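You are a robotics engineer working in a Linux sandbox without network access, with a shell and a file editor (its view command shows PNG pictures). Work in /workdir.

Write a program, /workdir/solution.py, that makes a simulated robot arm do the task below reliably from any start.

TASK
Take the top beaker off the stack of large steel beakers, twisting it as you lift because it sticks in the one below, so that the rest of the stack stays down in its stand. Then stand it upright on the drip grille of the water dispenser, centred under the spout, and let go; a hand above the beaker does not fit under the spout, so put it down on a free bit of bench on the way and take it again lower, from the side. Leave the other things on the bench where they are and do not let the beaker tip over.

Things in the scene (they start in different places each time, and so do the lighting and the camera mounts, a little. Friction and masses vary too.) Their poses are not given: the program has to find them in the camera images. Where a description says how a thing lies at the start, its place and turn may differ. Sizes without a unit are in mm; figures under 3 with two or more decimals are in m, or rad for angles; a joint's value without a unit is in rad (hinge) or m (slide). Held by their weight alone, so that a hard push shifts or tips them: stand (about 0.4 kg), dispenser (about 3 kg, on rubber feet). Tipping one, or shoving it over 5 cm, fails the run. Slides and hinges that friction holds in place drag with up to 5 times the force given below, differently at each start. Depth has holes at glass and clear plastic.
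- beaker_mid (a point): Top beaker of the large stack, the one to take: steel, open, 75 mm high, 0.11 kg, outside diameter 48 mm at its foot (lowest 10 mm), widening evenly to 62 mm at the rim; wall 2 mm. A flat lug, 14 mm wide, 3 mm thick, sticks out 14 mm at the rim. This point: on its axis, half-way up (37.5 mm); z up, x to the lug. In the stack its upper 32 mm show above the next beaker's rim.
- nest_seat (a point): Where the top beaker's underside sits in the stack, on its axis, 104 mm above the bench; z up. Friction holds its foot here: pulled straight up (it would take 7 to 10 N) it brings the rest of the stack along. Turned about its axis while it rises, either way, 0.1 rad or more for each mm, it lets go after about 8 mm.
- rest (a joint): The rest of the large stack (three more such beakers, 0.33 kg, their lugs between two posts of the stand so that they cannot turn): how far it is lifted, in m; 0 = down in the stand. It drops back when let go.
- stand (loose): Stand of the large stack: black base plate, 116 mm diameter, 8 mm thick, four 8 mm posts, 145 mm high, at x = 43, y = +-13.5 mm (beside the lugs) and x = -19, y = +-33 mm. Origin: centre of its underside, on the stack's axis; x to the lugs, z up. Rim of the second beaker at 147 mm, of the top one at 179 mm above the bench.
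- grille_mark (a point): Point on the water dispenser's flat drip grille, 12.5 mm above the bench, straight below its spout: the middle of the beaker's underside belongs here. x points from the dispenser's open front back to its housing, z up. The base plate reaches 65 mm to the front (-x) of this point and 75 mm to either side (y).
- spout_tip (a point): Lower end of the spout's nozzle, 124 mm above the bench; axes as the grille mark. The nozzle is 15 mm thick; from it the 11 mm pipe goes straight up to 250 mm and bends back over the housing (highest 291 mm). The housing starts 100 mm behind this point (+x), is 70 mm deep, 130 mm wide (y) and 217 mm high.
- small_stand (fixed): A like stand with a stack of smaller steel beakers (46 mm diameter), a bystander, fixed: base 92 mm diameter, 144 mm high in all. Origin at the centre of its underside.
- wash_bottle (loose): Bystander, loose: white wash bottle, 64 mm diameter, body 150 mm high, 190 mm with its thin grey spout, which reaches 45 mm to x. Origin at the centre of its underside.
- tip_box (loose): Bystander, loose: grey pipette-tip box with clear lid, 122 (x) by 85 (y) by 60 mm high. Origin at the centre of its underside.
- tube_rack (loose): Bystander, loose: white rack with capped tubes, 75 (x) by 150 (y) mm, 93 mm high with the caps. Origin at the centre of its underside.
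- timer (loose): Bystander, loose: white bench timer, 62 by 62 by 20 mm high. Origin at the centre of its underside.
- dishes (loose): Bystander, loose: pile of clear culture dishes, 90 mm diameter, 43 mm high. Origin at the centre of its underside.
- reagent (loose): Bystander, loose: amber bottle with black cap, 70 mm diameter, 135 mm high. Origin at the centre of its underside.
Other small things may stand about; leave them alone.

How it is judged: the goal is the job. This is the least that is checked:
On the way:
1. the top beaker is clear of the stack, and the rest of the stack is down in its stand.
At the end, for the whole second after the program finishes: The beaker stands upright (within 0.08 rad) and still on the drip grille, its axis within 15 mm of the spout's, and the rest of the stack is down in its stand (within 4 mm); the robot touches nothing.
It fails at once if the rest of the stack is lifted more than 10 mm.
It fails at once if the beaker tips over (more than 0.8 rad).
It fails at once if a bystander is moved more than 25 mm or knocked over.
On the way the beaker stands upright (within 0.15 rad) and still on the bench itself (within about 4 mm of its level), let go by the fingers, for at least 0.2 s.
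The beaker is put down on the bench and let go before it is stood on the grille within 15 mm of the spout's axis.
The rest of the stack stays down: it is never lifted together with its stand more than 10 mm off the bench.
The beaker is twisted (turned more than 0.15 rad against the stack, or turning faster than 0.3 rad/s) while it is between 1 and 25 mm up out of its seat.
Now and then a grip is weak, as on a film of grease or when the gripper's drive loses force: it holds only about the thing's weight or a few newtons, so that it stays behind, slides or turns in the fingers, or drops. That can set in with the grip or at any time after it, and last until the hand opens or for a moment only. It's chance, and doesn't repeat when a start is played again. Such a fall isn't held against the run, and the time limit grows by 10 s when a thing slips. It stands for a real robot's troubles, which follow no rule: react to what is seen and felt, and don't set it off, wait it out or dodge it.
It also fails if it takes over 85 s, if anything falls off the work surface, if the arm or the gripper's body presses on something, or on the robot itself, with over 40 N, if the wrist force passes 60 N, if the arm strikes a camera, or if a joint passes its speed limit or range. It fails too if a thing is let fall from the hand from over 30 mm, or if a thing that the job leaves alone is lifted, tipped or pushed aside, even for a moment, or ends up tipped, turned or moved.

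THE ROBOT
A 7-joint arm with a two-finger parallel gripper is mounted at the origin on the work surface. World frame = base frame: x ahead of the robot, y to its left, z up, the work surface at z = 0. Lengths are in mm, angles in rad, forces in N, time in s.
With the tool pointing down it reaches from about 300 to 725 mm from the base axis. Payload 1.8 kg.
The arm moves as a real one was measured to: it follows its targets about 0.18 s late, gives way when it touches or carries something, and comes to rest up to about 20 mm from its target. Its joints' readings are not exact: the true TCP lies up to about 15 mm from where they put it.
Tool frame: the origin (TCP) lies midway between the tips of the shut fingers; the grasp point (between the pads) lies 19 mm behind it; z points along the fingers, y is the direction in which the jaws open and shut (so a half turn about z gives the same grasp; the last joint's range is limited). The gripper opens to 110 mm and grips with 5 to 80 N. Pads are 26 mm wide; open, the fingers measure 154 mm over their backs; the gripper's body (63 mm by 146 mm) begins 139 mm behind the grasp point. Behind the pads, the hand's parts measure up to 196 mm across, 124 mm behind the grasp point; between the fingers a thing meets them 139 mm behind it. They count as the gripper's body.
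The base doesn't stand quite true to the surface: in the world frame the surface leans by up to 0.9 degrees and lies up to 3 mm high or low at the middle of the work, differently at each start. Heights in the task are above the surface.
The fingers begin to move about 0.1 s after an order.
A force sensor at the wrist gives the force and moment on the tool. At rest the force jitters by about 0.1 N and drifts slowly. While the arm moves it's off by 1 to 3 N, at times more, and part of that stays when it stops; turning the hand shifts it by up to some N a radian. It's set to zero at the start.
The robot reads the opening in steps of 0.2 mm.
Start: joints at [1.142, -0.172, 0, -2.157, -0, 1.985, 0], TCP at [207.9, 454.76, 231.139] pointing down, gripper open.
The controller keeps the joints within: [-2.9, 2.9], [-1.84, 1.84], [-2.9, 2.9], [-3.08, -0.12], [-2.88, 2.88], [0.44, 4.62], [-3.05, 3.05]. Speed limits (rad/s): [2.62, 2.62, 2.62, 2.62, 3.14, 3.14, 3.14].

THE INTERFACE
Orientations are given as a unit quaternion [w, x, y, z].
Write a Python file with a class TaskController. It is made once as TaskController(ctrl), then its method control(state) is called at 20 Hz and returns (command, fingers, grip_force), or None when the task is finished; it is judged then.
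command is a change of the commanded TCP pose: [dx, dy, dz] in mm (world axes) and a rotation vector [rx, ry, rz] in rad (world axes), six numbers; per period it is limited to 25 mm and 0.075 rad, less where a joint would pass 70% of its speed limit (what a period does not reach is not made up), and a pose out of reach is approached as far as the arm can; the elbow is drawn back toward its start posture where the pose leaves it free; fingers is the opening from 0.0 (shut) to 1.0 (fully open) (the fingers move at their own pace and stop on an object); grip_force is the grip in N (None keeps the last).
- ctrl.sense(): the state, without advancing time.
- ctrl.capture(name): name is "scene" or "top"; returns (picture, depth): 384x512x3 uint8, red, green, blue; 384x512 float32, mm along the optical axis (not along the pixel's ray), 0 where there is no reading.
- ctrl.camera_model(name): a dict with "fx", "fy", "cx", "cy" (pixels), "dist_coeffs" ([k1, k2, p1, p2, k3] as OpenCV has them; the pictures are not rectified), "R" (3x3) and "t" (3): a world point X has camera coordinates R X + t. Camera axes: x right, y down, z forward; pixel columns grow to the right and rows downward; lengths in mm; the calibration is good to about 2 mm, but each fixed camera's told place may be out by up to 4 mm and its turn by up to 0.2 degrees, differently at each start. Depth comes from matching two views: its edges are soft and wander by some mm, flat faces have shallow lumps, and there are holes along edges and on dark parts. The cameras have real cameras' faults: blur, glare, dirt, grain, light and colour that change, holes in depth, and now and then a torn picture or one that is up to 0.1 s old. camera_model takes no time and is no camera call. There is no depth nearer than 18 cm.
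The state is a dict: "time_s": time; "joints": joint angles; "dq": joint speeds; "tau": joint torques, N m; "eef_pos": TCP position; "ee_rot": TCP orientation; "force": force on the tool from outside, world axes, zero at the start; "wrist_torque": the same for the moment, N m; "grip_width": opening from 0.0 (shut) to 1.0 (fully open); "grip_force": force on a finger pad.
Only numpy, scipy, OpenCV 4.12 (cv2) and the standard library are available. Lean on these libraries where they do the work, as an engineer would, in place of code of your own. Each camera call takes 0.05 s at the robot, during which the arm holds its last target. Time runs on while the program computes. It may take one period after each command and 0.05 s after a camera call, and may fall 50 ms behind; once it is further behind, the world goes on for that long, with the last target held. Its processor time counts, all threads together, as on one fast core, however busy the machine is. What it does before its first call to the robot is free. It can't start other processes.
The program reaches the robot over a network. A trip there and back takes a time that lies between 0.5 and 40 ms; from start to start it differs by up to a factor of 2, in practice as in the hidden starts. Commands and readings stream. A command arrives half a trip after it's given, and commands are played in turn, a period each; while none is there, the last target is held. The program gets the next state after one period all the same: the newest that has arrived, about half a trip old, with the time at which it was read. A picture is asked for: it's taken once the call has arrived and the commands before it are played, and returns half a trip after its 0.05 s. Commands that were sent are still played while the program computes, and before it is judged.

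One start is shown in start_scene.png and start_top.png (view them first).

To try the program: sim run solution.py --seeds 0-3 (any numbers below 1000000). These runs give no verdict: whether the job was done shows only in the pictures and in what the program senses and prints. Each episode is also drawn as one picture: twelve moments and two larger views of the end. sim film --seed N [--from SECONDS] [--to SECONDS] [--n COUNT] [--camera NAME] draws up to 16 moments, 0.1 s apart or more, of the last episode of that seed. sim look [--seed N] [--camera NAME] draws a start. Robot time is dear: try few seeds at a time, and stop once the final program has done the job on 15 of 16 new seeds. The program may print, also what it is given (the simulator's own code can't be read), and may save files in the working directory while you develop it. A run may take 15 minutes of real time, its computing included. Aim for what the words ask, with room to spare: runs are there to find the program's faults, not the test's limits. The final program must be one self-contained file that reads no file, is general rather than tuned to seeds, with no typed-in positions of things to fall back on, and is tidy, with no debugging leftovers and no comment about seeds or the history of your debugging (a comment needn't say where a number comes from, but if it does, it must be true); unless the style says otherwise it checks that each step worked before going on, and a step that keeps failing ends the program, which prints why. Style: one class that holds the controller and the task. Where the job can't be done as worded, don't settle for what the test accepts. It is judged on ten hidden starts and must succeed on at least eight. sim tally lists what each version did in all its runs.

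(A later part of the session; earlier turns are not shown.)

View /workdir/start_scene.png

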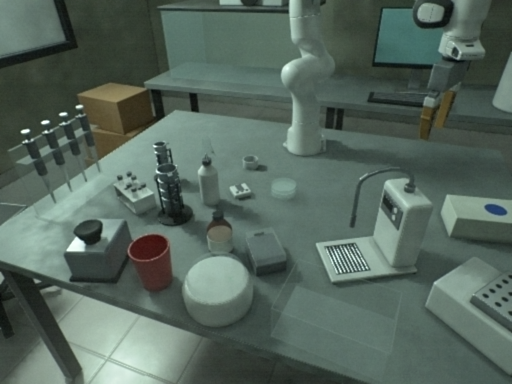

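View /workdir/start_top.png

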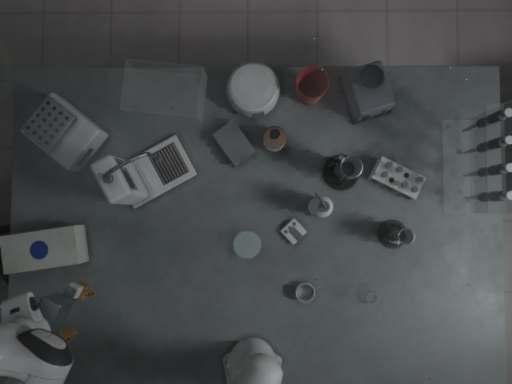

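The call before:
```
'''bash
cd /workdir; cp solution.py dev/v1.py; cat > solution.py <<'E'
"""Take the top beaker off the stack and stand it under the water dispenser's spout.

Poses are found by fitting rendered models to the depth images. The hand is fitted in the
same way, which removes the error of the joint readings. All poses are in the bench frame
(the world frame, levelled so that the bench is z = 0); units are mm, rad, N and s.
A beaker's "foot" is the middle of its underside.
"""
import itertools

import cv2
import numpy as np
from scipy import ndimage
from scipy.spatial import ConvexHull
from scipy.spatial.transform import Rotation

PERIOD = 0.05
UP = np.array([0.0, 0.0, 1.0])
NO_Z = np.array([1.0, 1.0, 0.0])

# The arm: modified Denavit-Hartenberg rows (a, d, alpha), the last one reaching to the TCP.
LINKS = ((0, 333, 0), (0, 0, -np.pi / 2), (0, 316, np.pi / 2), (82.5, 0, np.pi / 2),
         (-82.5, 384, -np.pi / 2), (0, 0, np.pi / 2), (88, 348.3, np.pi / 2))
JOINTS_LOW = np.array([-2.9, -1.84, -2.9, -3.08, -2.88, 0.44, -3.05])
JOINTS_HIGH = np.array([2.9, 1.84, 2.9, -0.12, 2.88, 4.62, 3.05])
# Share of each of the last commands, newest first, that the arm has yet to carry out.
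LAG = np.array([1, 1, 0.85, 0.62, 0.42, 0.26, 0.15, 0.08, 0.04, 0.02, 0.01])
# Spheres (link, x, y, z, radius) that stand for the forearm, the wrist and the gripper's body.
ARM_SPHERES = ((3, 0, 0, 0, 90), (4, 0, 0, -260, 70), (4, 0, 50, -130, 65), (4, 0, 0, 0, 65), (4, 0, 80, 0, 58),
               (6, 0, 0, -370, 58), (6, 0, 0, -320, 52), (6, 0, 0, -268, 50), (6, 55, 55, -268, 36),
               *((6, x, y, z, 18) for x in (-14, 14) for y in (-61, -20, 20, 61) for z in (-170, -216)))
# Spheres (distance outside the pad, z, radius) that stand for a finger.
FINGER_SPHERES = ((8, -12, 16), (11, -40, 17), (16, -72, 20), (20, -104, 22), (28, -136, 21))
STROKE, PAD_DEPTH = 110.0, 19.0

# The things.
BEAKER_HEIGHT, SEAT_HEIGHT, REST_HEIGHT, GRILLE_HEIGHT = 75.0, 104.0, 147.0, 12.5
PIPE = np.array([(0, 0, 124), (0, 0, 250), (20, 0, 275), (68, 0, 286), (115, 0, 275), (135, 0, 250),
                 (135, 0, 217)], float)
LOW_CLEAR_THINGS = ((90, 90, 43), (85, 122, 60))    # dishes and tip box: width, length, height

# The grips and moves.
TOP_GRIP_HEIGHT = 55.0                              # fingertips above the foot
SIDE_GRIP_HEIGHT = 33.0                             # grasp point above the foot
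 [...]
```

```text
 dispenser [492.2 317.2 0. ] 1.7 0.98	 stack [531.1 -28.7 0. ] 1.8 0.91	 shift_offset [ 0.6 0.8 -1.2] 0.95	 plan_regrasp [332. 296. 0.] [28. 96.7 72.8]	0 nearest tall 208.0
 dispenser [503.4 195.2 0. ] 2.34 0.97	 stack [552.2 -94.4 0. ] -0.32 0.93	 shift_offset [-10.6 4.6 -4. ] 0.95	 plan_regrasp [260. 176. 0.] [ 28. 119.1 61.3]	1 nearest tall 140.0
 dispenser [530.1 323.5 0. ] 1.76 0.97	 stack [ 552.3 -270.1 0. ] -2.86 0.98	 shift_offset [-1.7 0.8 -3.5] 0.95	 plan_regrasp [380. 296. 0.] [28. 92.9 63.9]	2 nearest tall 167.0
 dispenser [587.8 263.8 0. ] 1.78 0.97	 stack [ 620.2 -147.3 0. ] -2.01 0.98	 shift_offset [-4.6 -3.9 -5.1] 0.92	 plan_regrasp [356. 368. 0.] [ 28. 101. 56.6]	3 nearest tall 146.0
 dispenser [536.5 203.3 0. ] 1.75 0.98	 stack [681.3 -93.1 0. ] -2.04 1.0	 shift_offset [-8.6 -2. -2.4] 0.94	 plan_regrasp [380. 176. 0.] [ 56. 124.8 90.7]	4 nearest tall 216.0
 dispenser [547.6 369.4 0. ] 1.89 0.97	 stack [ 543.6 -393.1 0. ] -2.49 0.99	 shift_offset [-5.4 -2.9 -1.5] 0.92	 plan_regrasp [404. 296. 0.] [28. 91.2 66.5]	5 nearest tall 164.0
 dispenser [544.5 192.7 0. ] 1.88 0.97	 stack [ 386. -433.5 0. ] 1.13 0.99	 shift_offset [-10.8 -2.5 -2.9] 0.93	 plan_regrasp [284. 344. 0.] [ 28. 105.5 52. ]	6 nearest tall 168.0
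 dispenser [461.4 305.8 0. ] 1.87 0.96	 stack [ 674.8 -120.3 0. ] 2.12 0.99	 shift_offset [-7.9 -3. -1.2] 0.94	 plan_regrasp [236. 344. 0.] [ 28. 125.5 81. ]	7 nearest tall 138.0
 dispenser [573.3 302.6 0. ] 2.27 0.97	 stack [ 442.4 -382.8 0. ] -0.97 0.98	 shift_offset [-7. -1.6 -2.8] 0.94	 plan_regrasp [428. 200. 0.] [28. 80. 60.4]	8 nearest tall 117.0
 dispenser [533.5 292.3 0. ] 2.24 0.96	 stack [ 468.1 -330.5 0. ] 2.27 1.0	 shift_offset [-1.9 -0.1 -1.9] 0.96	 plan_regrasp [404. 200. 0.] [28. 96.3 83.8]	9 nearest tall 113.0
 dispenser [607.5 288.3 0. ] 1.8 0.97	 stack [524.7 2.8 0. ] 2.61 0.97	 shift_offset [-4.5 0.2 -3.5] 0.93	 plan_regrasp [452. 248. 0.] [49. 83.8 95.4]	10 nearest tall 241.0
 dispenser [407.1 312.1 0. ] 1.72 0.98	 stack [ 338.4 -307.9 0. ] -2.01 0.99	 shift_offset [-11.3 -1.2 -1.3] 0.93	 plan_regrasp [236. 272. 0.] [ 28. 134.1 107.5]	11 nearest tall 171.0
 dispenser [490. 209.6 0. ] 1.82 0.98	 stack [646.7 -93.8 0. ] -2.03 0.99	 shift_offset [-4.2 0.9 -6.6] 0.91	 plan_regrasp [332. 176. 0.] [ 35. 112.9 70.6]	12 nearest tall 128.0
 dispenser [495.7 284.3 0. ] 1.9 0.97	 stack [ 615.1 -108.9 0. ] -2.94 0.94	 shift_offset [-5.4 0.5 -5.5] 0.94	 plan_regrasp [308. 224. 0.] [ 28. 106. 77.3]	13 nearest tall 162.0
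 dispenser [610.7 366.6 0. ] 2.29 0.97	 stack [ 315.4 -329.1 0. ] 0.81 0.98	 shift_offset [-9. -1.3 0. ] 0.94	 plan_regrasp [428. 272. 0.] [28. 87.4 71. ]	14 nearest tall 223.0
 dispenser [555.5 239.9 0. ] 1.72 0.97	 stack [ 381.3 -326.2 0. ] -0.59 0.98	 shift_offset [-5.3 -0.3 0.6] 0.94	 plan_regrasp [380. 224. 0.] [ 35. 100.5 48.4]	15 nearest tall 160.0
 dispenser [618.1 239.9 0. ] 1.94 0.97	 stack [ 571.5 -239. 0. ] 2.46 0.96	 shift_offset [-6.7 -4. -4.1] 0.92	 plan_regrasp [452. 200. 0.] [28. 78.9 61.2]	16 nearest tall 118.0
 dispenser [624.6 221.6 0. ] 1.96 0.97	 stack [ 391.9 -308.4 0. ] 0.74 0.99	 shift_offset [-11.3 0.1 -1.8] 0.92	 plan_regrasp [452. 176. 0.] [35. 76.3 52.1]	17 nearest tall 138.0
 dispenser [604.8 221.9 0. ] 1.76 0.97	 stack [ 345.1 -392.6 0. ] -0.07 0.99	 shift_offset [-5.6 0.8 -7.9] 0.92	 plan_regrasp [452. 176. 0.] [35. 76.3 52.5]	18 nearest tall 283.0
 dispenser [457.5 326.5 0. ] 1.74 0.98	 stack [ 343. -418.9 0. ] 0.24 1.0	 shift_offset [-4.6 1.5 -2.4] 0.94	 plan_regrasp [308. 272. 0.] [ 28. 111.5 83. ]	19 nearest tall 274.0
 dispenser [520.5 206.4 0. ] 2.07 0.98	 stack [ 375.5 -300.5 0. ] 2.64 0.99	 shift_offset [-6.5 -4.2 -0.6] 0.92	 plan_regrasp [284. 224. 0.] [ 28. 123.3 69.1]	20 nearest tall 144.0
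 dispenser [450.3 136.7 0. ] 1.76 0.95	 stack [ 501. -366.6 0. ] -2.1 0.99	 shift_offset [-1.2 0.9 -0.8] 0.94	 plan_regrasp [284. 128. 0.] [ 28. 109.3 86.8]	21 nearest tall 152.0
 dispenser [610.4 336.8 0. ] 2.14 0.97	 stack [ 443.5 -373.2 0. ] 2.13 0.98	 shift_offset [-6.2 -1.7 -3. ] 0.95	 plan_regrasp [404. 296. 0.] [28. 91.2 76.3]	22 nearest tall 92.0
 dispenser [518.2 222.2 0. ] 1.77 0.97	 stack [ 645.5 -284.7 0. ] -1.9 1.0	 shift_offset [-7. -3.2 -2.7] 0.94	 plan_regrasp [308. 224. 0.] [ 28. 106. 78.3]	23 nearest tall 116.0
 dispenser [455.9 299. 0. ] 2.06 0.98	 stack [ 640. -221.4 0. ] -2.93 0.99	 shift_offset [-8.6 1.6 -3.4] 0.93	 plan_regrasp [308. 224. 0.] [ 28. 106. 88.2]	24 nearest tall 115.0
 dispenser [440.3 312.7 0. ] 1.97 0.96	 stack [ 569.5 -207.9 0. ] 1.43 1.0	 shift_offset [-8.3 -0.5 -2.5] 0.93	 plan_regrasp [308. 224. 0.] [ 28. 106. 82.9]	25 nearest tall 101.0
 dispenser [596.1 233.9 0. ] 2.17 0.97	 stack [ 506.3 -333.6 0. ] -1.99 0.98	 shift_offset [-9.1 -2.5 -1.7] 0.94	 plan_regrasp [332. 248. 0.] [ 28. 106.8 54. ]	26 nearest tall 108.0
 dispenser [580.7 344.8 0. ] 1.92 0.96	 stack [ 563.2 -251.9 0. ] -1.97 0.95	 shift_offset [-5.9 -2. -3.7] 0.93	 plan_regrasp [548. 176. 0.] [28. 72.8 85.8]	27 nearest tall 146.0
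 dispenser [585.7 276.1 0. ] 1.73 0.98	 stack [505.5 -64.9 0. ] 3.14 0.99	 shift_offset [-9.5 1.4 -0.1] 0.94	 plan_regrasp [356. 344. 0.] [28. 99. 50.3]	28 nearest tall 151.0
 dispenser [534.5 236.8 0. ] 1.89 0.98	 stack [ 573.3 -317.6 0. ] -1.29 1.0	 shift_offset [-8.1 0.9 -6.6] 0.91	 plan_regrasp [308. 224. 0.] [ 28. 106. 63.9]	29 nearest tall 129.0
 dispenser [587.9 278.7 0. ] 2.12 0.98	 stack [ 532.1 -274. 0. ] -2.16 0.98	 shift_offset [-9.9 -1.1 -3.6] 0.91	 plan_regrasp [404. 224. 0.] [28. 84. 50.4]	30 nearest tall 112.0
 dispenser [499.9 284.5 0. ] 2.03 0.98	 stack [605.6 -68.1 0. ] -1.86 0.98	 shift_offset [-1.1 -1.4 -0.3] 0.93	 plan_regrasp [308. 248. 0.] [ 28. 108.8 47.2]	31 nearest tall 181.0
 dispenser [520.7 309.7 0. ] 1.88 0.97	 stack [ 472.6 -262.1 0. ] -3.06 0.97	 shift_offset [-7.8 3.9 2.8] 0.95	 plan_regrasp [380. 248. 0.] [28. 88.1 63.4]	32 nearest tall 100.0
 dispenser [464.6 307.4 0. ] 1.89 0.98	 stack [ 557.5 -304.5 0. ] -0.11 1.0	 shift_offset [-4.8 0.7 -1.3] 0.95	 plan_regrasp [308. 248. 0.] [ 28. 108.8 81. ]	33 nearest tall 111.0
 dispenser [441.8 228.9 0. ] 2.15 0.98	 stack [ 319.7 -348.1 0. ] 2.06 0.99	 shift_offset [-7.3 -4.8 -1.3] 0.93	 plan_regrasp [260. 176. 0.] [ 28. 119.1 89.9]	34 nearest tall 149.0
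 dispenser [570.9 344.1 0. ] 2.37 0.98	 stack [ 315.3 -311.3 0. ] 2.19 0.99	 shift_offset [-5.8 -0.2 -2.9] 0.93	 plan_regrasp [452. 224. 0.] [28. 81.4 85.9]	35 nearest tall 214.0
 dispenser [517.4 235.8 0. ] 1.98 0.98	 stack [ 624.2 -143.6 0. ] 2.26 0.98	 shift_offset [-8.6 -0.1 -3.2] 0.93	 plan_regrasp [356. 176. 0.] [28. 96.3 72. ]	36 nearest tall 136.0
 dispenser [491.3 230.1 0. ] 2.19 0.97	 stack [ 575.7 -286.5 0. ] -2.72 0.99	 shift_offset [-3.7 -1.1 -7.5] 0.93	 plan_regrasp [260. 176. 0.] [ 28. 119.1 80. ]	37 nearest tall 122.0
 dispenser [496.7 166.3 0. ] 2.15 0.97	 stack [ 362.5 -413.3 0. ] -0.53 0.98	 shift_offset [-5.7 0.5 -3.5] 0.93	 plan_regrasp [260. 176. 0.] [ 28. 119.1 73.5]	38 nearest tall 246.0
 dispenser [507.9 296.3 0. ] 1.91 0.96	 stack [ 393.6 -233. 0. ] -1.36 0.97	 shift_offset [-7.5 -0.1 -7. ] 0.92	 plan_regrasp [332. 248. 0.] [ 28. 106.8 70.2]	39 nearest tall 146.0
 dispenser [469.1 241.9 0. ] 1.74 0.98	 stack [ 324. -361.4 0. ] -1.55 0.99	 shift_offset [-10.1 -4.1 -1.3] 0.95	 plan_regrasp [308. 224. 0.] [ 28. 106. 74.8]	40 nearest tall 282.0
 dispenser [575.2 358.8 0. ] 2.27 0.97	 stack [ 370.1 -243.4 0. ] 0.59 0.94	 shift_offset [-9. 0.8 -0.7] 0.94	 plan_regrasp [404. 272. 0.] [28. 89. 71.9]	41 nearest tall 142.0
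 dispenser [515.5 126.4 0. ] 2.17 0.97	 stack [ 590.2 -152.6 0. ] 1.55 1.0	 shift_offset [-7.3 0.1 -3.5] 0.93	 plan_regrasp [284. 128. 0.] [ 35. 124.3 68.9]	42 nearest tall 129.0
 dispenser [565.4 251. 0. ] 2.29 0.96	 stack [ 616.7 -304.1 0. ] -1.81 0.99	 shift_offset [-9.3 -1.5 -1.5] 0.94	 plan_regrasp [308. 248. 0.] [ 28. 108.8 56.4]	43 nearest tall 107.0
 dispenser [524.2 223.2 0. ] 2.37 0.96	 stack [ 699.3 -169.4 0. ] -0.85 0.99	 shift_offset [-5.3 -0.7 -5.1] 0.92	 plan_regrasp [260. 200. 0.] [ 28. 122.6 70.6]	44 nearest tall 153.0
 dispenser [545. 367.8 0. ] 2.27 0.95	 stack [ 510.5 -322.4 0. ] 0.85 1.0	 shift_offset [-4.7 -1.9 -2.6] 0.94	 plan_regrasp [428. 248. 0.] [28. 85.1 81.5]	45 nearest tall 120.0
 dispenser [511.2 124.2 0. ] 2.14 0.97	 stack [ 651.2 -212.2 0. ] 1.68 0.96	 shift_offset [-4.7 -1.1 -7. ] 0.94	 plan_regrasp [308. 56. 0.] [ 28. 110.3 76.2]	46 nearest tall 140.0
 dispenser [561.2 316.4 0. ] 1.77 0.98	 stack [ 622. -262.1 0. ] 2.42 1.0	 shift_offset [-2.2 0.4 -2.6] 0.96	 plan_regrasp [404. 272. 0.] [28. 89. 61.9]	47 nearest tall 103.0
```

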